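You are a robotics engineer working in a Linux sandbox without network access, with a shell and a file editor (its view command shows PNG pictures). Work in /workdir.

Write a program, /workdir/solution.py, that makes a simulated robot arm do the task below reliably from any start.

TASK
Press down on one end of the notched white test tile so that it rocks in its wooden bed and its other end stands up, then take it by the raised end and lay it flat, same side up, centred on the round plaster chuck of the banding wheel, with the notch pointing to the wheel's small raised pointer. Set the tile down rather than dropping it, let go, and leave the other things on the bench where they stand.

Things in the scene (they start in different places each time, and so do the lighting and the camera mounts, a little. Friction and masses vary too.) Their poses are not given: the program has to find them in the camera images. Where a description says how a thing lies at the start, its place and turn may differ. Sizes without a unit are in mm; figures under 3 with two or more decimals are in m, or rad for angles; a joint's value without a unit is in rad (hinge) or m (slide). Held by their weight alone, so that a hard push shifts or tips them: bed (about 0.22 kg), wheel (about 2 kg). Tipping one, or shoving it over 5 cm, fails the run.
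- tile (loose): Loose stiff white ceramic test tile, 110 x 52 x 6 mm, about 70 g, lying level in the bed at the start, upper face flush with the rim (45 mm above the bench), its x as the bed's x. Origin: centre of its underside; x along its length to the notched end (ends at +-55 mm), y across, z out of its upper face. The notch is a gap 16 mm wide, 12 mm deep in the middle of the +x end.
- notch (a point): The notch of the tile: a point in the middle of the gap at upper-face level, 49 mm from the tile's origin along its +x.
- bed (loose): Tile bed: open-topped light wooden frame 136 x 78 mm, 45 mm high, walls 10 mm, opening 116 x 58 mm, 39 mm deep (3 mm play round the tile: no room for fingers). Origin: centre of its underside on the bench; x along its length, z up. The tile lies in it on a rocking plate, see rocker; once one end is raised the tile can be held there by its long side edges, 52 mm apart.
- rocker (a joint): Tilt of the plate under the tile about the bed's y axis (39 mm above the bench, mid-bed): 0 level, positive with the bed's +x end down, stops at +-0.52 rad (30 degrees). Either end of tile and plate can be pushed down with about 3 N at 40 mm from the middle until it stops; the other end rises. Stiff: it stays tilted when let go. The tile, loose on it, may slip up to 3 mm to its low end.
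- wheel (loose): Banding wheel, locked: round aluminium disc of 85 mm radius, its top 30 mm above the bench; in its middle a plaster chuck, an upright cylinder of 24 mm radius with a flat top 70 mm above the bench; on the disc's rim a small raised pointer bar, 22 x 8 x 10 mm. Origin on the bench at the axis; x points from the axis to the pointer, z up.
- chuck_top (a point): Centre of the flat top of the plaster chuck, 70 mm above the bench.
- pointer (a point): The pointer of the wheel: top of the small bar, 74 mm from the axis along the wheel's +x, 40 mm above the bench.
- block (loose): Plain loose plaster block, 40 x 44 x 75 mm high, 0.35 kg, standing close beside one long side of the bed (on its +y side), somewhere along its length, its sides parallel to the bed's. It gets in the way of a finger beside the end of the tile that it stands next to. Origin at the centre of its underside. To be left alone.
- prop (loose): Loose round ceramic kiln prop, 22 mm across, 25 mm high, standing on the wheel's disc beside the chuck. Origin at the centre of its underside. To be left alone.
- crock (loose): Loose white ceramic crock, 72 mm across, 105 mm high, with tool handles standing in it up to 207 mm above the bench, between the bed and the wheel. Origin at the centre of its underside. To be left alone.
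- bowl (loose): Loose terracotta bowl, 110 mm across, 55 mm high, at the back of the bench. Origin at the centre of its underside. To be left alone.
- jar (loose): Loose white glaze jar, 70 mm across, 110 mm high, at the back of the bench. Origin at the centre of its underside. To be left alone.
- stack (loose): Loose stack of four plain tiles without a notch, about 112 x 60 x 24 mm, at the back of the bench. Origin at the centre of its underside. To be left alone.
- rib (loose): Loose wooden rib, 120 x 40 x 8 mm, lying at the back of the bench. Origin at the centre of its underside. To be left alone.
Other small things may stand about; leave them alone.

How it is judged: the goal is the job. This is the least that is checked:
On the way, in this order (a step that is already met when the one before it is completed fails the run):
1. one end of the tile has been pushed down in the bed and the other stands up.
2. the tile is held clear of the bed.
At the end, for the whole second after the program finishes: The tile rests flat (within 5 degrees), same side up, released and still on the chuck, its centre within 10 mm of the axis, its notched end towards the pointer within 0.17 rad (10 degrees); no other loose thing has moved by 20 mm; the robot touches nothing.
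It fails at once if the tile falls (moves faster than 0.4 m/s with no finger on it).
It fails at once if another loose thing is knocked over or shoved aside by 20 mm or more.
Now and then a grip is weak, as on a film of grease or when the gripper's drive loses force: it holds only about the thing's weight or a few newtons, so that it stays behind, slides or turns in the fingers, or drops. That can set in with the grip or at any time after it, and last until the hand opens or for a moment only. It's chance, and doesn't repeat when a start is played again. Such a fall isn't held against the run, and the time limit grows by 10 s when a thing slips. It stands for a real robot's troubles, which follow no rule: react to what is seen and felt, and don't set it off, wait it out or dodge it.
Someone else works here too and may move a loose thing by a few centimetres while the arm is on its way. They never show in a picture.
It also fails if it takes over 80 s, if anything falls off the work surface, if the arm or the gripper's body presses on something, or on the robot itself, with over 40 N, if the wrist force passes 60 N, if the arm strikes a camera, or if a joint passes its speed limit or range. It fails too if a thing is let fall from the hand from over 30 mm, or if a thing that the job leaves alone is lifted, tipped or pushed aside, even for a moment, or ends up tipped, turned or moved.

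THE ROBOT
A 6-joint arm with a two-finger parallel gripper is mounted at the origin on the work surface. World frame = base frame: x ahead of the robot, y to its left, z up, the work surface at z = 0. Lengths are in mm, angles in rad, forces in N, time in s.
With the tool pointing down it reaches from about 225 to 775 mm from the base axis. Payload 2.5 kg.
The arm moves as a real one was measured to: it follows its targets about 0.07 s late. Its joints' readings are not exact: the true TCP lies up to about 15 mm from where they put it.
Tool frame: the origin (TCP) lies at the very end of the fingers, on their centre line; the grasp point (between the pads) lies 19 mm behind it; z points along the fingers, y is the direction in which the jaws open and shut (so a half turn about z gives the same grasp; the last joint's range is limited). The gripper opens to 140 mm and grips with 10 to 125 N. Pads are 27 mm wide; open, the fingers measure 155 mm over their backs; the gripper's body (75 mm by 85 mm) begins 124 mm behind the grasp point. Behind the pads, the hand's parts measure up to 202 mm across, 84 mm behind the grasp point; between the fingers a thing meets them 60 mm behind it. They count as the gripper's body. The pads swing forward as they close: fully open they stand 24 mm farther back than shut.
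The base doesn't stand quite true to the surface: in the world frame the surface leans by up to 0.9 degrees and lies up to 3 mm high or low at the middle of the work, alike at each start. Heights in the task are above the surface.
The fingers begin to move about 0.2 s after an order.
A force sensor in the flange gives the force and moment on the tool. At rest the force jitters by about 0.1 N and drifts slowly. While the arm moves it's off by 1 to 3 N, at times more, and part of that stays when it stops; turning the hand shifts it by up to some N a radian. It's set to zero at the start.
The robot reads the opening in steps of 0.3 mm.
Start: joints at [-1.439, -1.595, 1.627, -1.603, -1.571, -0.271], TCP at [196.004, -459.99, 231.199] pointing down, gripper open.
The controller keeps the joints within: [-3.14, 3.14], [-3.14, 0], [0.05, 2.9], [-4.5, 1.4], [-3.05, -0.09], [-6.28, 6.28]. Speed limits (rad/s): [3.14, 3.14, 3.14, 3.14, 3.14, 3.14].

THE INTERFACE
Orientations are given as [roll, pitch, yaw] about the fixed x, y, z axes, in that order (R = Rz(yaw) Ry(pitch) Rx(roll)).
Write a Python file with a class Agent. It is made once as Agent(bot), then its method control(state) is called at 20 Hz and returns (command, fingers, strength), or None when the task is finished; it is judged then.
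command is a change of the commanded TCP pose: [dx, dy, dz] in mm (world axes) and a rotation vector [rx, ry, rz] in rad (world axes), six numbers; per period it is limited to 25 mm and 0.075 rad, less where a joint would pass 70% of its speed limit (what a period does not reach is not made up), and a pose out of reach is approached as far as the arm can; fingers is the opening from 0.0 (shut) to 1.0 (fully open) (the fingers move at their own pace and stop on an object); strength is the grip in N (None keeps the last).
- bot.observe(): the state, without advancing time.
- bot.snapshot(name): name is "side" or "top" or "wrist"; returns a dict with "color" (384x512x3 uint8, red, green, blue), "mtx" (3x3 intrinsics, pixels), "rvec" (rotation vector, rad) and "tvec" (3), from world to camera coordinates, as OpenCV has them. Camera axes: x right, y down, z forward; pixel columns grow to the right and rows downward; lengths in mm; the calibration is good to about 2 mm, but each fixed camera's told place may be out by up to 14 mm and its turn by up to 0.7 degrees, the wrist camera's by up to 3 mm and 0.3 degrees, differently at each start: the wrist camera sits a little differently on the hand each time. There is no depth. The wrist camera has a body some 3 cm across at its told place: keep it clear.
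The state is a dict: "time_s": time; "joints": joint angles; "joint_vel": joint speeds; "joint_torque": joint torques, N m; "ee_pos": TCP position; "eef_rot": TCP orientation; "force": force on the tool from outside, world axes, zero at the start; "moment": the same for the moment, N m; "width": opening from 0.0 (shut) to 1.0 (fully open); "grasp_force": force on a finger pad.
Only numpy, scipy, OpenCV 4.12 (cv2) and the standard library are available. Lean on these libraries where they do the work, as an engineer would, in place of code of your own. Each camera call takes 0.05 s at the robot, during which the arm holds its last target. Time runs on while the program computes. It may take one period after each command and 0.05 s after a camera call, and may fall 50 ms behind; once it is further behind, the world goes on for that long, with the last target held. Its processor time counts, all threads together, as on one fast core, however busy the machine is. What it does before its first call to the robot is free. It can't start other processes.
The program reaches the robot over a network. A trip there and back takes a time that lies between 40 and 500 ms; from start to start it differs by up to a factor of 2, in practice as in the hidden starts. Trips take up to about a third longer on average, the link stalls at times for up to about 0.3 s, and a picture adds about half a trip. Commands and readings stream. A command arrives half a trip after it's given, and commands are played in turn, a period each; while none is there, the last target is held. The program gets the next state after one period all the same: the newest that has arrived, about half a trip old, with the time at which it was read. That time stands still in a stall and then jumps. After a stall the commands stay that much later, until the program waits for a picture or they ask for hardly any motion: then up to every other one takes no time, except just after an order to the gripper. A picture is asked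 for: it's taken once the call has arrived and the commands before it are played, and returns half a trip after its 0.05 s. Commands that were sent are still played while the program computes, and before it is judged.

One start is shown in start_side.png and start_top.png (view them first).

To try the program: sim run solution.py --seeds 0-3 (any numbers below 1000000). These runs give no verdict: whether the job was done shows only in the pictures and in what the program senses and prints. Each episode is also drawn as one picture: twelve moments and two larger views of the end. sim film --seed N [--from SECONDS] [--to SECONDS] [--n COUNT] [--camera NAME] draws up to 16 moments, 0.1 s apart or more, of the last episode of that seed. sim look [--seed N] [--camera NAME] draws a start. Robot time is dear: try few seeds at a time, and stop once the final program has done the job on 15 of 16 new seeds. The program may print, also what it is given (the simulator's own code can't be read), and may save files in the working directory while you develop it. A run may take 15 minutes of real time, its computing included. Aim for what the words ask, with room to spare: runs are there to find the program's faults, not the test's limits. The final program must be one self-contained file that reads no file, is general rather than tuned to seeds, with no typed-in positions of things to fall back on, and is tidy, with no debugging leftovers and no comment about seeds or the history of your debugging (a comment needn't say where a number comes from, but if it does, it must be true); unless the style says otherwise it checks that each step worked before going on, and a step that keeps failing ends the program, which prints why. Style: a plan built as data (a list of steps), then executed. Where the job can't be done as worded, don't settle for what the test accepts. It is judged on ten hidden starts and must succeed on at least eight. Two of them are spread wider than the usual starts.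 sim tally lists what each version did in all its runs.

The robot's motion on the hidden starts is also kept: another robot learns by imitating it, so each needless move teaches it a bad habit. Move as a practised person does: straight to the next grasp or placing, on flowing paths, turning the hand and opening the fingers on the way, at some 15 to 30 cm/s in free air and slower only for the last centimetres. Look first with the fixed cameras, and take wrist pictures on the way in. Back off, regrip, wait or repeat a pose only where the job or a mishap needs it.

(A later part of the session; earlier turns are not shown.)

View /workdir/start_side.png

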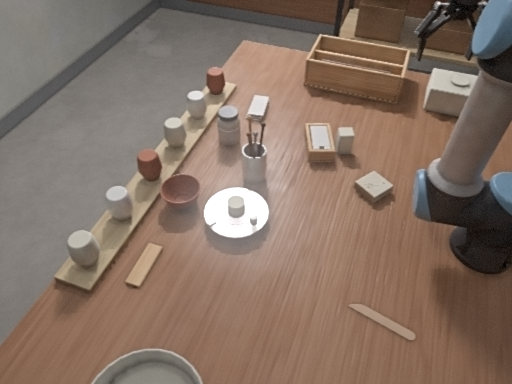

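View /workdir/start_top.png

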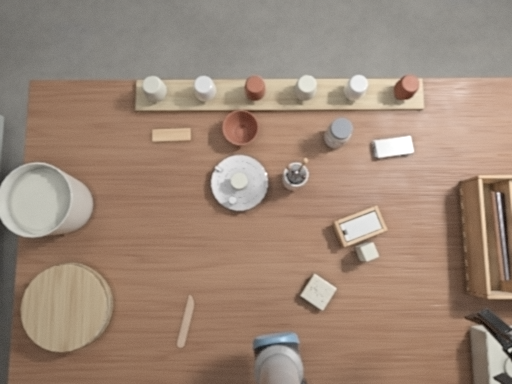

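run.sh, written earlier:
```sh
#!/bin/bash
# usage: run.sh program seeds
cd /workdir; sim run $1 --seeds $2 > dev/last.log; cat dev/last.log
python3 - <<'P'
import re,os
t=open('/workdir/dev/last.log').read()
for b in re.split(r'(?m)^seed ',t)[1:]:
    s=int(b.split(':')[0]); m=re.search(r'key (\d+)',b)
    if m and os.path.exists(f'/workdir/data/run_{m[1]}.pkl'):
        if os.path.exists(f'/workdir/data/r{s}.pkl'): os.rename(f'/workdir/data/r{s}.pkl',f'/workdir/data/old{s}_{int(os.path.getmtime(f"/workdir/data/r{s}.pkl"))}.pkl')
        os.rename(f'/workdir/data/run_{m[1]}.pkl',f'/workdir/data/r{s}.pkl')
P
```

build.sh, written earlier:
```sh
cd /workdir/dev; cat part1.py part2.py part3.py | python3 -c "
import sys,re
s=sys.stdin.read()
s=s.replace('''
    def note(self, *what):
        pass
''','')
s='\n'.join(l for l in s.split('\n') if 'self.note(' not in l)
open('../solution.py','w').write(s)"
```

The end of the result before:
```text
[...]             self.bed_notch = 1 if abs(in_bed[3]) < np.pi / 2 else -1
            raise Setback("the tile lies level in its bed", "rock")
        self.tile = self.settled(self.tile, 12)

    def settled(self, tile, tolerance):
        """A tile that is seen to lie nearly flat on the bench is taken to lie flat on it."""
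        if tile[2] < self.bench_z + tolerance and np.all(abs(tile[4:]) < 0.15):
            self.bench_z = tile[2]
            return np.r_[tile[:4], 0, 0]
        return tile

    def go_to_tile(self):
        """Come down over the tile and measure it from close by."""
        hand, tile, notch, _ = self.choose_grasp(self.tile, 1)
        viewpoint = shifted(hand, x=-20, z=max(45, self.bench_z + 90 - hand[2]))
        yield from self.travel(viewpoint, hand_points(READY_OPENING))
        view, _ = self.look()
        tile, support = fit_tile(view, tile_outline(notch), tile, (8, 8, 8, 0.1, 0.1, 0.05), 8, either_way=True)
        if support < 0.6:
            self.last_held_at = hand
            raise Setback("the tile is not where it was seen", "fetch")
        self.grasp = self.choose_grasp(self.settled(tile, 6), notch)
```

```bash
cd /workdir && cat solution.py
```

```bash
cd /workdir && cat dev/run.sh dev/build.sh; sim tally
```

```text
"""Rock the test tile up in its bed, take it by the raised end and lay it on the wheel's chuck.

Lengths are in mm, angles in rad. A pose is (x, y, z, yaw, pitch, roll).
Hand frame: origin at the TCP, x towards the wrist camera, z back along the fingers, so that a
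hand pointing straight down has no pitch or roll; positive pitch leans it to the camera's side.
Tile and bed frame: origin at the centre of the tile's underside, x towards the end that is
pressed down; the notch is at that end (notch = +1) or at the other (notch = -1).
"""
from collections import Counter, namedtuple
from itertools import product

import cv2
import numpy as np
from scipy import ndimage
from scipy.spatial.transform import Rotation

PERIOD = 0.05

# The things on the bench.
TILE_HALF_LENGTH, TILE_HALF_WIDTH, TILE_THICKNESS = 55.0, 26.0, 6.0
PIVOT_Z, RIM_Z, FULL_TILT = 39.0, 45.0, 0.52
BLOCK_HALF_SIZE, BLOCK_Z = np.array([20.0, 22.0]), 75.0
DISC_RADIUS, DISC_Z, POINTER_Z, PROP_Z, CHUCK_Z = 85.0, 30.0, 40.0, 55.0, 70.0
CROCK_RIM_Z, CROCK_TOP_Z = 105.0, 207.0

# The hand.
FULL_OPENING, PAD_HALF_WIDTH, PAD_THICKNESS = 140.0, 13.5, 7.5


# ---------------------------------------------------------------- geometry

def wrap(angle):
    return (angle + np.pi) % (2 * np.pi) - np.pi


def frame(pose):
    """4x4 matrix of a pose, or a stack of them for an array of poses."""
    pose = np.asarray(pose, float)
    matrix = np.zeros(pose.shape[:-1] + (4, 4))
    matrix[..., :3, :3] = Rotation.from_euler("ZYX", pose[..., 3:]).as_matrix()
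    matrix[..., :3, 3] = pose[..., :3]
    matrix[..., 3, 3] = 1
    return matrix


def pose_of(matrix, near_yaw=0.0):
    yaw, pitch, roll = Rotation.from_matrix(matrix[:3, :3]).as_euler("ZYX")
    return np.r_[matrix[:3, 3], near_yaw + wrap(yaw - near_yaw), pitch, roll]


def shifted(pose, x=0.0, y=0.0, z=0.0, yaw=0.0, pitch=0.0):
    """A pose given relative to another."""
    return pose_of(frame(pose) @ frame([x, y, z, yaw, pitch, 0]), pose[3] + yaw)


def relative(pose, origin):
    return pose_of(np.linalg.inv(frame(origin)) @ frame(pose))


def swung(held, angle):
    """The pose in the hand of a held tile that has turned about the line between the pads."""
    hinge = [0, 0, 10, 0, 0, 0]
    return pose_of(frame(hinge) @ frame([0, 0, 0, 0, angle, 0]) @ frame(held - hinge))


def raised(pose, dz):
    return pose + [0, 0, dz, 0, 0, 0]


def apply(matrix, points):
    return np.asarray(points) @ np.swapaxes(matrix[..., :3, :3], -1, -2) + matrix[..., None, :3, 3]


def box(xs, ys, zs):
    return np.array(list(product(xs, ys, zs)), float)


def pad_setback(opening):
    """How far the pads stand behind the TCP: they swing on links 100 mm long."""
    return 100 - np.sqrt(100 ** 2 - (opening / 2 - 5) ** 2)


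def finger_parts(opening):
    """Corners of the pad and of the linkage of each finger, in the hand frame."""
    half, back = opening / 2, pad_setback(opening)
    pad = box((-PAD_HALF_WIDTH, PAD_HALF_WIDTH), (half, half + PAD_THICKNESS), (back, back + 66))
    linkage = np.r_[box((-19, 19), (half, half + 33), (back + 62,)),
                    box((-19, 19), (63 + 0.27 * opening,), (103,)),
                    box((-19, 19), (5, 60), (150,))]
    return [part * [1, side, 1] for part in (pad, linkage) for side in (1, -1)]


TILE_CORNERS = box((-TILE_HALF_LENGTH, TILE_HALF_LENGTH), (-TILE_HALF_WIDTH, TILE_HALF_WIDTH),
                   (0, TILE_THICKNESS))


# ---------------------------------------------------------------- pictures

def brightness(colors):
    return colors.mean(-1)


def blueness(colors):
    """The channel in which white and metal differ most from wood."""
    return colors[..., 2]


def pallor(colors):
    """High for white, near 0 for wood, light or dark."""
    return np.maximum(4 * colors[..., 2] - 3 * colors[..., 0], 0)


def greyness(colors):
    """1 for white or grey, near 0 for wood."""
    return np.clip(1 - (colors[..., 0] - colors[..., 2]) / (brightness(colors) + 1) / 0.55, 0, 1)


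def whiteness(colors):
    return greyness(colors) * np.clip(brightness(colors) / 50 - 1, 0, 1)


class View:
    """A calibrated picture, with a mask of the pixels that the hand and its load hide."""

    def __init__(self, image, mtx, extrinsic):
        self.image, self.mtx, self.extrinsic = np.asarray(image, np.float32), mtx, extrinsic
        self.centre = np.linalg.inv(extrinsic)[:3, 3]
        self.hidden = np.zeros(self.image.shape[:2], np.uint8)

    @classmethod
    def of(cls, shot):
        extrinsic = np.eye(4)
        extrinsic[:3, :3] = cv2.Rodrigues(np.asarray(shot["rvec"], float))[0]
        extrinsic[:3, 3] = np.ravel(shot["tvec"])
        return cls(shot["color"], np.asarray(shot["mtx"], float), extrinsic)

    def project(self, points):
        scaled = apply(self.extrinsic, points) @ self.mtx.T
        return scaled[..., :2] / np.maximum(scaled[..., 2:], 1.0)

    def on_plane(self, uv, z):
        """The points at height z that pixels show."""
        rays = np.insert(uv, 2, 1, axis=-1) @ np.linalg.inv(self.mtx).T @ self.extrinsic[:3, :3]
        return self.centre + rays * (z - self.centre[2]) / rays[..., 2:]

    def pixels(self, uv):
        grid = uv.astype(np.float32).reshape(-1, uv.shape[-2], 2)
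        colors = cv2.remap(self.image, grid, None, cv2.INTER_LINEAR, borderMode=cv2.BORDER_REPLICATE)
        return colors.reshape(*uv.shape[:-1], 3)

    def colors(self, points):
        return self.pixels(self.project(points))

    def hide(self, corners):
        hull = cv2.convexHull(np.round(self.project(corners)).astype(np.int32))
        cv2.fillConvexPoly(self.hidden, hull, 1)
        cv2.polylines(self.hidden, [hull], True, 1, thickness=5)

    def sees(self, points):
        uv = np.round(self.project(points)).astype(int)
        inside = np.clip(uv, 2, np.array(self.hidden.shape[::-1]) - 3)
        return (uv == inside).all(-1) & (self.hidden[inside[..., 1], inside[..., 0]] == 0)

    def mean(self, feature, pose, xs, ys, z):
        """Mean of a feature over a rectangle given in the frame of a pose."""
        points = box(np.linspace(*xs, 7), np.linspace(*ys, 7), (z,))
        return feature(self.colors(apply(frame(pose), points))).mean()


class Map:
    """A view from straight above of the plane at one height, for searching with templates."""
    CELL = 4.0
    X, Y = np.meshgrid(np.arange(-26, 27) * CELL, np.arange(-26, 27) * CELL, indexing="ij")
    RADIUS = np.hypot(X, Y)

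    def __init__(self, view, centre, half_size, z, feature):
        xs, ys = (c + np.arange(-h, h + 1, self.CELL) for c, h in zip(centre, half_size))
        self.points = np.stack(np.broadcast_arrays(xs[:, None], ys, z), -1)
        values = feature(view.colors(self.points))
        middling = np.percentile(values, (10, 99)) @ (0.6, 0.4)
        self.values = np.where(view.sees(self.points), values, middling).astype(np.float32)

    def contrast(self, inside, around):
        kernel = (inside / inside.sum() - around / around.sum()).astype(np.float32)
        return cv2.filter2D(self.values, -1, kernel, borderType=cv2.BORDER_REPLICATE)

    def discs(self, radius):
        return self.contrast(self.RADIUS < radius - 2, abs(self.RADIUS - radius - 11) < 7)

    def rectangles(self, half_length, half_width, yaw):
        along, across = (self.X * np.cos(a) + self.Y * np.sin(a) for a in (yaw, yaw + np.pi / 2))
        outside = np.maximum(abs(along) - half_length, abs(across) - half_width)
        return self.contrast(outside < 0, abs(outside - 6) < 5)

    def peaks(self, scores, count):
        """Cells of the highest local maxima, best first."""
        cells = np.argwhere(scores == ndimage.maximum_filter(scores, 21))
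        return [tuple(cell) for cell in cells[np.argsort(-scores[tuple(cells.T)])[:count]]]


def edge(start, end, outward, spacing=3.0):
    """Samples of a straight edge: for each a point, a point along and a point outside."""
    start, end = np.array(start, float), np.array(end, float)
    length = np.linalg.norm(end - start)
    points = np.linspace(start, end, int(length / spacing) + 1)
    return np.stack([points, points + (end - start) / length, points + outward], 1)


def circle(radius, z, count=120):
    angles = np.linspace(0, 2 * np.pi, count, endpoint=False)
    outward = np.c_[np.cos(angles), np.sin(angles), 0 * angles]
    points = radius * outward + [0, 0, z]
    return np.stack([points, points + np.cross([0, 0, 1], outward), points + outward], 1)


def tile_outline(notch):
    """The edges of the tile's upper face; with notch = 0 only those that it has either way round."""
    edges = [edge((-52, 26 * side, 6), (52, 26 * side, 6), (0, side, 0)) for side in (1, -1)]
    for end in (1, -1):
        edges += [edge((55 * end, 11 * side, 6), (55 * end, 23 * side, 6), (end, 0, 0), 2) for side in (1, -1)]
        if notch:
            x = 43 * end if end == notch else 55 * end
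            edges.append(edge((x, -5, 6), (x, 5, 6), (end, 0, 0), 1.5))
    return np.concatenate(edges)


BLOCK_EDGES = np.concatenate(
    [edge((-17, 22 * side, 0), (17, 22 * side, 0), (0, side, 0)) for side in (1, -1)]
    + [edge((20 * end, -19, 0), (20 * end, 19, 0), (end, 0, 0)) for end in (1, -1)])
DISC_EDGES = circle(DISC_RADIUS - 0.8, DISC_Z)     # the rim shows a little smaller than its stated size
OPEN_PAD_EDGES = np.concatenate(
    [edge((-9, 70.3 * side, 24), (9, 70.3 * side, 24), (0, -side, 0), 1.0) for side in (1, -1)]
    + [edge((-13.5, 70.3 * side, 29), (-13.5, 70.3 * side, 54), (-1, 0, 0), 1.5) for side in (1, -1)])

FIXED = 1e-4
Fit = namedtuple("Fit", "pose support")


def fit_edges(view, edges, pose, spread, reaches, feature=blueness, either_way=False):
    """Refine a pose so that the model's edges lie where the feature falls off outwards.

    spread is the uncertainty of each pose coordinate, reaches the search distance in pixels of
    each round. The support is the share of the visible samples that end up on an edge.
    """
    guess, spread = np.array(pose, float), np.array(spread, float)
    pose, support = guess, 0.0
    for reach in reaches:
        samples = edges[view.sees(apply(frame(pose), edges[:, 0]))]
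        if len(samples) < len(edges) / 4:
            return Fit(pose, 0.0)
        at, ahead, outside = np.swapaxes(view.project(apply(frame(pose), samples)), 0, 1)
        along = (ahead - at) / (np.linalg.norm(ahead - at, axis=1, keepdims=True) + 1e-9)
        normal = along[:, ::-1] * [1, -1]
        normal *= np.sign(((outside - at) * normal).sum(1, keepdims=True))

        offsets = np.arange(-reach - 1.5, reach + 1.6, 0.5)
        scan = at[:, None] + offsets[:, None] * normal[:, None]
        profile = feature(sum(view.pixels(scan + k * along[:, None]) for k in (-1, 0, 1)) / 3)
        fall, offsets = profile[:, :-4] - profile[:, 4:], offsets[2:-2]
        fall = abs(fall) if either_way else fall
        best = (fall * (1 - 0.5 * (offsets / reach) ** 2))[:, 1:-1].argmax(1) + 1
        before, peak, after = (fall[np.arange(len(best)), best + k] for k in (-1, 0, 1))
        fraction = np.clip(0.5 * (before - after) / np.minimum(before - 2 * peak + after, -1e-6), -1, 1)
        gaps, found = offsets[best] + 0.5 * fraction, peak > 8

        nudged = view.project(apply(frame(pose + 1e-3 * np.diag(spread)), samples[:, 0]))
        jacobian = ((nudged - at) * normal).sum(-1).T / 1e-3
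        step = np.zeros(6)
        for scale in np.maximum(reach / np.array([1, 2, 4, 6]), 0.6):
            weights = found / (1 + ((gaps - jacobian @ step) / scale) ** 2) ** 2
            step = np.linalg.solve(jacobian.T @ (weights[:, None] * jacobian) + np.eye(6),
                                   jacobian.T @ (weights * gaps) - (pose - guess) / spread)
        pose = pose + step * spread
        support = np.mean(found & (abs(gaps - jacobian @ step) < 1))
    return Fit(pose, support)


def fit_tile(view, outline, guess, spread, reach, either_way=False):
    """Fit the long edges, slide the tile lengthwise to where its ends show best, then fit it all."""
    is_end = outline[:, 2, 0] != outline[:, 0, 0]
    pose, _ = fit_edges(view, outline[~is_end], guess, spread, (reach, 3), pallor, either_way)
    slides = np.arange(-20.0, 20.1)
    ends = outline[is_end]
    points = ends[:, 0] + slides[:, None, None] * [1, 0, 0]
    outward = (ends[:, 2] - ends[:, 0]) * max(np.linalg.norm(view.centre - pose[:3]) / view.mtx[0, 0], 1) * 1.5
    inner, outer = (pallor(view.colors(apply(frame(pose), points + k * outward))) for k in (-1, 1))
    fall = abs(inner - outer) if either_way else np.maximum(inner - outer, 0)
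    scores = (np.tanh(fall / 40) * view.sees(apply(frame(pose), points))).sum(1)
    likely = (scores == ndimage.maximum_filter1d(scores, 7)) & (scores >= 0.6 * scores.max())
    fits = [fit_edges(view, outline, shifted(pose, slide), spread, (3, 2, 2), blueness, either_way)
            for slide in slides[likely][np.argsort(-scores[likely])[:3]]]
    return max(fits, key=lambda fit: fit.support)


def tile_guesses(view, centre, half_size, z, count):
    """Level poses of the white patches that are most like the tile."""
    area = Map(view, centre, half_size, z + TILE_THICKNESS, pallor)
    yaws = np.radians(np.arange(0, 180, 12))
    scores = np.array([area.rectangles(TILE_HALF_LENGTH, TILE_HALF_WIDTH, yaw) for yaw in yaws])
    return [np.r_[area.points[cell][:2], z, yaws[scores[:, cell[0], cell[1]].argmax()], 0, 0]
            for cell in area.peaks(scores.max(0), count)]


def notch_contrast(view, tile):
    """How much the middle of the +x end and of the -x end differ from the corners beside it."""
    def at_end(end):
        left, middle, right = (
            view.mean(blueness, tile, (48 * end, 53 * end), (y - 3, y + 3), TILE_THICKNESS)
            for y in (-17, 0, 17))
        return max(min(left, right) - middle, middle - max(left, right), 0) / max(left, right, 1)
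    return np.array([at_end(1), at_end(-1)])


def search_tile(view, bench_z):
    """The tile wherever and however it lies in a picture, x towards the notch, or None.

    Every long straight line in the picture is tried as one of its long edges.
    """
    lines = cv2.createLineSegmentDetector().detect(blueness(view.image).astype(np.uint8))[0]
    if lines is None:
        return None
    guesses = []
    for z in bench_z + np.array([0.0, 35.0, 70.0]):
        for start, end in view.on_plane(lines.reshape(-1, 2, 2), z + TILE_THICKNESS):
            if not 55 < np.linalg.norm(end - start) < 140:
                continue
            line = np.r_[(start + end)[:2] / 2, z, np.arctan2(*(end - start)[1::-1]), 0, 0]
            for guess in (shifted(line, y=side * TILE_HALF_WIDTH) for side in (1, -1)):
                if (view.mean(whiteness, guess, (-30, 30), (-18, 18), TILE_THICKNESS) > 0.7
                        and all(np.linalg.norm((guess - other)[:3]) > 8 for other in guesses)):
                    guesses.append(guess)
    spread, fits = (15, 15, 15, 0.2, 0.2, 0.1), []
    for guess in guesses:
        pose, support = fit_tile(view, tile_outline(0), guess, spread, 5, either_way=True)
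< truncated lines 335-942 >
... with room to lay the tile down."""
        area = Map(self.overview, (490, 0), (280, 480), 20.0, greyness)
        xy = area.points[..., :2]
        free = (area.values < 0.5) & (np.linalg.norm(xy - self.bed[:2], axis=-1) > 85)
        room = ndimage.distance_transform_edt(np.pad(free, 1))[1:-1, 1:-1] * Map.CELL
        room = np.minimum(room, np.linalg.norm(xy - self.crock, axis=-1) - 90)
        merit = 10 * np.minimum(room, 110) - np.linalg.norm(xy - self.pose[:2], axis=-1)
        merit[abs(np.linalg.norm(xy, axis=-1) - 500) > 130] = -np.inf
        return xy[np.unravel_index(merit.argmax(), merit.shape)]

    # ------------------------------------------------------------ steps of the job

    def survey(self):
        """Find bed, wheel and crock from above, and the wrist camera's true mount from the open pads."""
        self.pose = self.read_pose()
        top, wrist = (View.of(self.bot.snapshot(name)) for name in ("top", "wrist"))
        self.lens, self.told_mount = wrist.mtx, wrist.extrinsic @ frame(self.pose)
        pads = fit_edges(View(wrist.image, self.lens, self.told_mount), OPEN_PAD_EDGES, np.zeros(6),
                         (3, 3, 3, FIXED, FIXED, FIXED), (6, 3, 2), lambda colors: -colors[..., 0])
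        self.mount = self.told_mount @ frame(pads.pose) if pads.support > 0.6 else self.told_mount

        workspace = (520, 0), (300, 520)
        bed, wheel = find_bed(top, *workspace), find_wheel(top, *workspace, 0.0, 10)
        if bed is None or wheel.support < 0.5:
            raise Setback("the bed or the wheel is not to be seen", "job")
        self.crock = find_crock(top, bed, wheel.pose)
        if self.crock is None:
            raise Setback("the crock is not to be seen", "job")
        self.overview, self.wheel = top, wheel.pose
        self.pointer_evidence = pointer_evidence(top, self.wheel)
        self.wheel[3] = BEARINGS[self.pointer_evidence.argmax()]
        self.bed, self.bed_notch, self.block = bed, 1, find_block(top, bed)[0]
        self.block[1] = max(self.block[1], 68.0)    # its gap to the bed is judged from close by
        self.choose_end()
        self.bench_z = 15.0     # until it is measured, err on the high side
        yield from ()

    def go_to_bed(self):
        """Come in over the bed with the fingers shutting, and find tile and block in a wrist picture."""
        self.opening = 0.0
        yield from self.travel(shifted(self.bed, x=-20, z=112), hand_points(0.0))
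        view, _ = self.look()
        fits = []
        for guess in tile_guesses(view, self.bed[:2], (80, 80), self.bed[2], 2):
            guess[3] = self.pose[3] + wrap(2 * (guess[3] - self.pose[3])) / 2
            fits.append(fit_tile(view, tile_outline(self.bed_notch), guess, (10, 10, 10, 0.2, 0.01, 0.01), 10))
        bed, support = max(fits, key=lambda fit: fit.support)
        if support < 0.6:
            raise Setback("the tile is not to be seen in its bed", "rock")
        bed[4:] = 0
        block, clarity = find_block(view, bed)
        offset = (bed - self.bed)[:2]
        if np.linalg.norm(block - self.block) < 10 and np.linalg.norm(offset) < 35:
            # Nothing has been moved: the whole overview is off by this much.
            self.crock = self.crock + offset
            self.wheel[:2] += offset
        self.bed, self.block = bed, block if clarity > 0.3 else self.block
        self.bench_z = self.wheel[2] = bed[2] - PIVOT_Z
        if self.block[0] < -5 and abs(self.block[1]) - BLOCK_HALF_SIZE[1] < READY_OPENING / 2 + PAD_THICKNESS + 3:
            self.swap_ends()
            raise Setback("the block leaves no room beside the end that was to rise", "rock")

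    def press(self):
        """Push the end beside the block down to its stop, reckoning the stroke from first touch."""
        if not (yield from self.wait_for(lambda: self.width < 3, 2.0)):
            raise Setback("the fingers do not shut", "rock")
        face = shifted(self.bed, x=PRESS_X, z=TILE_THICKNESS)
        yield from self.follow([self.pose, raised(face, 35), raised(face, 5)], gentle_end=True, end_speed=35)
        stroke, touch_z = press_stroke(FULL_TILT) + 0.8, None
        free_z, free_force = self.state["ee_pos"][2], self.state["force"][2]
        for _ in range(round(3.0 / PERIOD)):
            z = self.state["ee_pos"][2]
            if touch_z is None and self.state["grasp_force"] > 0.8:
                between_readings = np.clip(face[2], z + 0.3, max(free_z, z + 0.3))
                touch_z = np.clip(between_readings, face[2] - TOUCH_RANGE, face[2] + TOUCH_RANGE)
            free_z = z
            to_go = self.pose[2] - (face[2] + TOUCH_RANGE if touch_z is None else touch_z) + stroke
            if self.state["force"][2] > free_force + 20 or (touch_z is not None and to_go < 0.05):
                break
            yield self.command(raised(self.pose, -np.clip(to_go, 0, 1.5)))
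        if touch_z is None:
            raise Setback("the fingers did not meet the tile", "retake")
        self.bed[2] = touch_z - TILE_THICKNESS
        self.bench_z = touch_z - RIM_Z

    def go_to_raised_end(self):
        """Rise out of the bed, open on the way, and check in a picture that the other end stands up."""
        rim_z = self.bed[2] + RIM_Z - PIVOT_Z
        expected = self.raised_tile()

        def open_when_out():
            if self.pose[2] > rim_z + 5:
                self.opening = READY_OPENING

        viewpoint = shifted(self.choose_grasp(expected, self.bed_notch).hand, z=45)
        if self.pose[2] < rim_z:
            yield from self.follow([self.pose, raised(self.pose, 55), viewpoint], watch=open_when_out)
        else:
            yield from self.travel(viewpoint, hand_points(READY_OPENING), watch=open_when_out)
        view, _ = self.look()
        outline = tile_outline(self.bed_notch)
        tile, support = fit_tile(view, outline[outline[:, 0, 0] < 30], expected, (2, 2, 1, 0.05, 0.04, FIXED), 5)
        slide, side, height, _, tilt, _ = relative(tile, expected)
        if support < 0.6 or not -SLIDE - 3 < slide < 4 or abs(side) > 5 or abs(height) > 3 or tilt < -0.1:
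            self.last_held_at = self.pose
            raise Setback("the tile's end does not stand up in the bed", "fetch")
        self.grasp = self.choose_grasp(tile, self.bed_notch)

    def take(self):
        """Close on the tile's side edges, and check the opening and the grip."""
        hand, tile, self.notch, _ = self.grasp
        yield from self.open_fingers()
        if length([self.pose, hand]) > 25:
            yield from self.follow([self.pose, shifted(hand, z=20), hand], gentle_end=True)
            if tile[2] < self.bench_z + 0.5:
                yield from self.feel_bench()
        self.opening, self.strength = 0.0, GRIP_FORCE
        yield self.command(self.pose)
        self.held, self.last_held_at, self.grip_is_weak = relative(tile, hand), self.pose, False
        self.carry_route = self.plan_carry()
        if not (yield from self.wait_for(
                lambda: self.state["grasp_force"] > 0.6 * GRIP_FORCE and abs(self.width - TILE_WIDTH) < 5, 1.5)):
            on_tile = abs(self.width - TILE_WIDTH) < 5
            yield from self.open_fingers()
            raise Setback("the grip is not firm", "regrip") if on_tile else self.lost_tile("the fingers missed")

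    def carry(self):
        """Lift the tile out, carry it past the crock, and find wheel and pointer in a picture."""
        route, self.carry_route = self.carry_route or self.plan_carry(), None
        if route is None:
            raise Setback("there is no clear way to the wheel with this hold", "put down")
        yield from self.follow(route, watch=lambda: self.feel_grip("carry on"), gentle_start=True)
        view = self.look_past_tile()
        wheel, support = find_wheel(view, self.wheel[:2], (110, 110), self.wheel[2], 10)
        if support < 0.5:
            self.viewpoints.append(self.pose)
            raise Setback("the wheel is not to be seen", "carry on")
        self.wheel = wheel
        clarity = self.update_pointer(view)
        if clarity < (POINTER_PRIOR if self.viewpoints else POINTER_CLEAR):
            self.viewpoints.append(self.pose)
            raise Setback("the pointer is not to be seen", "carry on")

    def line_up(self):
        """Come down to just above the chuck and measure tile and wheel once more."""
        hover = raised(self.place_pose(self.held, self.notch), HOVER_HEIGHT)
        yield from self.travel(hover, hand_points(TILE_WIDTH, self.held),
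                               watch=lambda: self.feel_grip("place"), remedy="put down")
        view = self.look_past_tile()
        wheel, support = fit_disc(view, self.wheel, 5, (8, 4, 2))
        if support < 0.6 or np.linalg.norm((wheel - self.wheel)[:2]) > 8:
            raise Setback("the wheel has moved", "carry on")
        self.wheel = wheel
        evidence = pointer_evidence(view, wheel)
        if evidence.max() > POINTER_CLEAR and abs(wrap(BEARINGS[evidence.argmax()] - wheel[3])) > 0.12:
            self.update_pointer(view)
            raise Setback("the pointer lies elsewhere", "place")

    def set_down(self):
        """Lower the tile until the chuck is felt to bear it."""
        place = self.place_pose(self.held, self.notch)
        unloaded = [self.state["force"][2]]

        def borne():
            self.feel_tile()
            height, force = self.state["ee_pos"][2] - place[2], self.state["force"][2]
            if height > SLOW_HEIGHT:
                unloaded.append(force)
            return height < TOUCH_RANGE and force > np.median(unloaded[-12:]) + 3.0

        yield from self.follow([self.pose, raised(place, 10), raised(place, SLOW_HEIGHT)], borne, gentle_end=True)
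        if not (yield from self.creep(place[2], borne)):
            # A slipping grip passes on no force: the tile is down all the same if the wheel is still there.
            view, in_hand = self.look()
            in_hand.hide(apply(frame(self.held), TILE_CORNERS))
            wheel, support = fit_disc(view, self.wheel, 5, (4, 2))
            if support < 0.6 or np.linalg.norm((wheel - self.wheel)[:3]) > 5:
                raise Setback("the chuck is not under the tile", "carry on")

    def let_go(self):
        """Open, draw the hand up, and check in a picture how the tile lies."""
        yield from self.open_fingers()
        yield from self.follow([self.pose, raised(self.pose, 65)], gentle_start=True)
        view, _ = self.look()
        tile, support = fit_tile(view, tile_outline(self.notch), self.tile_goal(self.notch),
                                 (5, 5, 2, 0.1, 0.02, 0.02), 6, either_way=True)
        view.hide(apply(frame(tile), TILE_CORNERS))
        self.wheel = fit_disc(view, self.wheel, 2, (4, 2)).pose
        error = relative(tile, self.tile_goal(self.notch))
        if support < 0.5 or np.hypot(*error[:2]) > 6 or abs(error[3]) > 0.1:
            raise Setback("the tile does not lie true on the chuck", "fetch")
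        print(f"The tile lies on the chuck, {np.hypot(*error[:2]):.1f} mm from the axis.")
        if self.has_fallen:
            print("It fell on the way and may have turned over: its two faces look alike.")

    # ------------------------------------------------------------ steps after a mishap

    def check_hold(self):
        """See how the tile sits in the fingers before moving on with it."""
        self.feel_tile()
        self.look_past_tile()
        yield from ()

    def feel_bench(self):
        """Touch the bench with the open fingers and rise by a little more than they will swing down."""
        swing = pad_setback(READY_OPENING) - pad_setback(TILE_WIDTH)
        if (yield from self.creep(self.pose[2] - swing - 1.5, lambda: self.state["grasp_force"] > 0.8)):
            yield self.command(raised(self.pose, self.state["ee_pos"][2] + swing + 0.8 - self.pose[2]))

    def lay_on_bench(self):
        """Stand the hanging tile on its lower end on the bench and let it pivot down flat in a light grip."""
        span = TILE_HALF_LENGTH - relative(np.zeros(6), self.held)[0]
        foot = np.r_[self.free_spot(), self.bench_z, self.pose[3], 0, 0]
        arc = [shifted(foot, TILE_HALF_LENGTH - span * np.cos(slope), 0, span * np.sin(slope) - 6 - 2 * np.sin(slope),
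                       pitch=-0.4 * slope / (np.pi / 2)) for slope in np.linspace(np.pi / 2, 0.09, 9)]
        hanging = swung(self.held, 1.5 - self.held[4])
        yield from self.travel(raised(arc[0], 25), hand_points(TILE_WIDTH, hanging), watch=self.feel_tile)
        self.strength = PIVOT_FORCE
        arc = [nearest_turns(pose, self.pose[3])[0] for pose in arc]
        yield from self.follow([self.pose, *arc], watch=self.feel_tile, speed=70, gentle_end=True)
        yield from self.open_fingers()
        self.last_held_at = self.pose
        yield from self.follow(self.upwards(self.pose), gentle_start=True)

    def find_tile(self):
        """Look for the tile from here, then from above the place where it was last held."""
        yield from self.open_fingers()
        x, y, _, yaw, _, _ = self.last_held_at
        above = np.array([x, y, self.bench_z + 230, yaw, 0, 0])
        viewpoints = [pose for pose in (shifted(above, x=-40), shifted(above, x=-160)) if reachable(pose)]
        for viewpoint in [None, *viewpoints]:
            if viewpoint is not None:
                yield from self.travel(viewpoint, hand_points(READY_OPENING))
            self.tile = search_tile(self.look()[0], self.bench_z)
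            if self.tile is not None:
                break
        else:
            raise Setback("the tile is nowhere to be seen", "retake")
        in_bed = relative(self.tile, self.bed)
        if np.all(abs(in_bed[:3]) < (12, 8, 12)) and abs(in_bed[4]) < 0.25:
            self.bed_notch = 1 if abs(in_bed[3]) < np.pi / 2 else -1
            raise Setback("the tile lies level in its bed", "rock")
        self.tile = self.settled(self.tile, 12)

    def settled(self, tile, tolerance):
        """A tile that is seen to lie nearly flat on the bench is taken to lie flat on it."""
        if tile[2] < self.bench_z + tolerance and np.all(abs(tile[4:]) < 0.15):
            self.bench_z = tile[2]
            return np.r_[tile[:4], 0, 0]
        return tile

    def go_to_tile(self):
        """Come down over the tile and measure it from close by."""
        hand, tile, notch, _ = self.choose_grasp(self.tile, 1)
        viewpoint = shifted(hand, x=-20, z=max(45, self.bench_z + 90 - hand[2]))
        yield from self.travel(viewpoint, hand_points(READY_OPENING))
        view, _ = self.look()
        tile, support = fit_tile(view, tile_outline(notch), tile, (8, 8, 8, 0.1, 0.1, 0.05), 8, either_way=True)
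        if support < 0.6:
            self.last_held_at = hand
            raise Setback("the tile is not where it was seen", "fetch")
        self.grasp = self.choose_grasp(self.settled(tile, 6), notch)
```

```text
#!/bin/bash
# usage: run.sh program seeds
cd /workdir; sim run $1 --seeds $2 > dev/last.log; cat dev/last.log
python3 - <<'P'
import re,os
t=open('/workdir/dev/last.log').read()
for b in re.split(r'(?m)^seed ',t)[1:]:
    if "drawn" in b[:20]: continue
    s=int(b.split(':')[0]); m=re.search(r'key (\d+)',b)
    if m and os.path.exists(f'/workdir/data/run_{m[1]}.pkl'):
        if os.path.exists(f'/workdir/data/r{s}.pkl'): os.rename(f'/workdir/data/r{s}.pkl',f'/workdir/data/old{s}_{int(os.path.getmtime(f"/workdir/data/r{s}.pkl"))}.pkl')
        os.rename(f'/workdir/data/run_{m[1]}.pkl',f'/workdir/data/r{s}.pkl')
P
cd /workdir/dev; cat part1.py part2.py part3.py | python3 -c "
import sys,re
s=sys.stdin.read()
s=s.replace('''
    def note(self, *what):
        pass
''','')
s='\n'.join(l for l in s.split('\n') if 'self.note(' not in l)
open('../solution.py','w').write(s)"
versions 1-1: 4 runs
version 2, dev/cap.py: 12 runs, on seeds 0-11; peak wrist force 0 N, highest fall 0 mm, largest shift of a thing to be left alone 0 mm
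version 3, dev/explore.py: 2 runs, on seeds 0-1; peak wrist force 6 N, highest fall 0 mm, largest shift of a thing to be left alone 0 mm
version 4, dev/dbg.py: 3 runs, on seeds 0-2; peak wrist force 33 N, highest fall 1 mm, largest shift of a thing to be left alone 0 mm
version 5, dev/dbg.py: 4 runs, on seeds 3-6; peak wrist force 13 N, highest fall 0 mm, largest shift of a thing to be left alone 0 mm
version 6, dev/dbg.py: 4 runs, on seeds 6,10,103,156; peak wrist force 14 N, highest fall 0 mm, largest shift of a thing to be left alone 0 mm
version 7, dev/ta.py: 1 runs, on seeds 20; peak wrist force 11 N, highest fall 3 mm, largest shift of a thing to be left alone 0 mm
version 8, dev/tb.py: 1 runs, on seeds 21; peak wrist force 11 N, highest fall 172 mm, largest shift of a thing to be left alone 3 mm
version 9, dev/tc.py: 1 runs, on seeds 22; peak wrist force 11 N, highest fall 94 mm, largest shift of a thing to be left alone 2 mm
version 10, dev/td.py: 1 runs, on seeds 23; peak wrist force 13 N, highest fall 121 mm, largest shift of a thing to be left alone 0 mm
version 11, dev/te.py: 1 runs, on seeds 24; peak wrist force 10 N, highest fall 0 mm, largest shift of a thing to be left alone 0 mm
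version 12, dev/tf.py: 1 runs, on seeds 25; peak wrist force 15 N, highest fall 0 mm, largest shift of a thing to be left alone 0 mm
version 13, dev/tf.py: 1 runs, on seeds 25; peak wrist force 20 N, highest fall 1 mm, largest shift of a thing to be left alone 0 mm
The program as it stands hasn't run.
```

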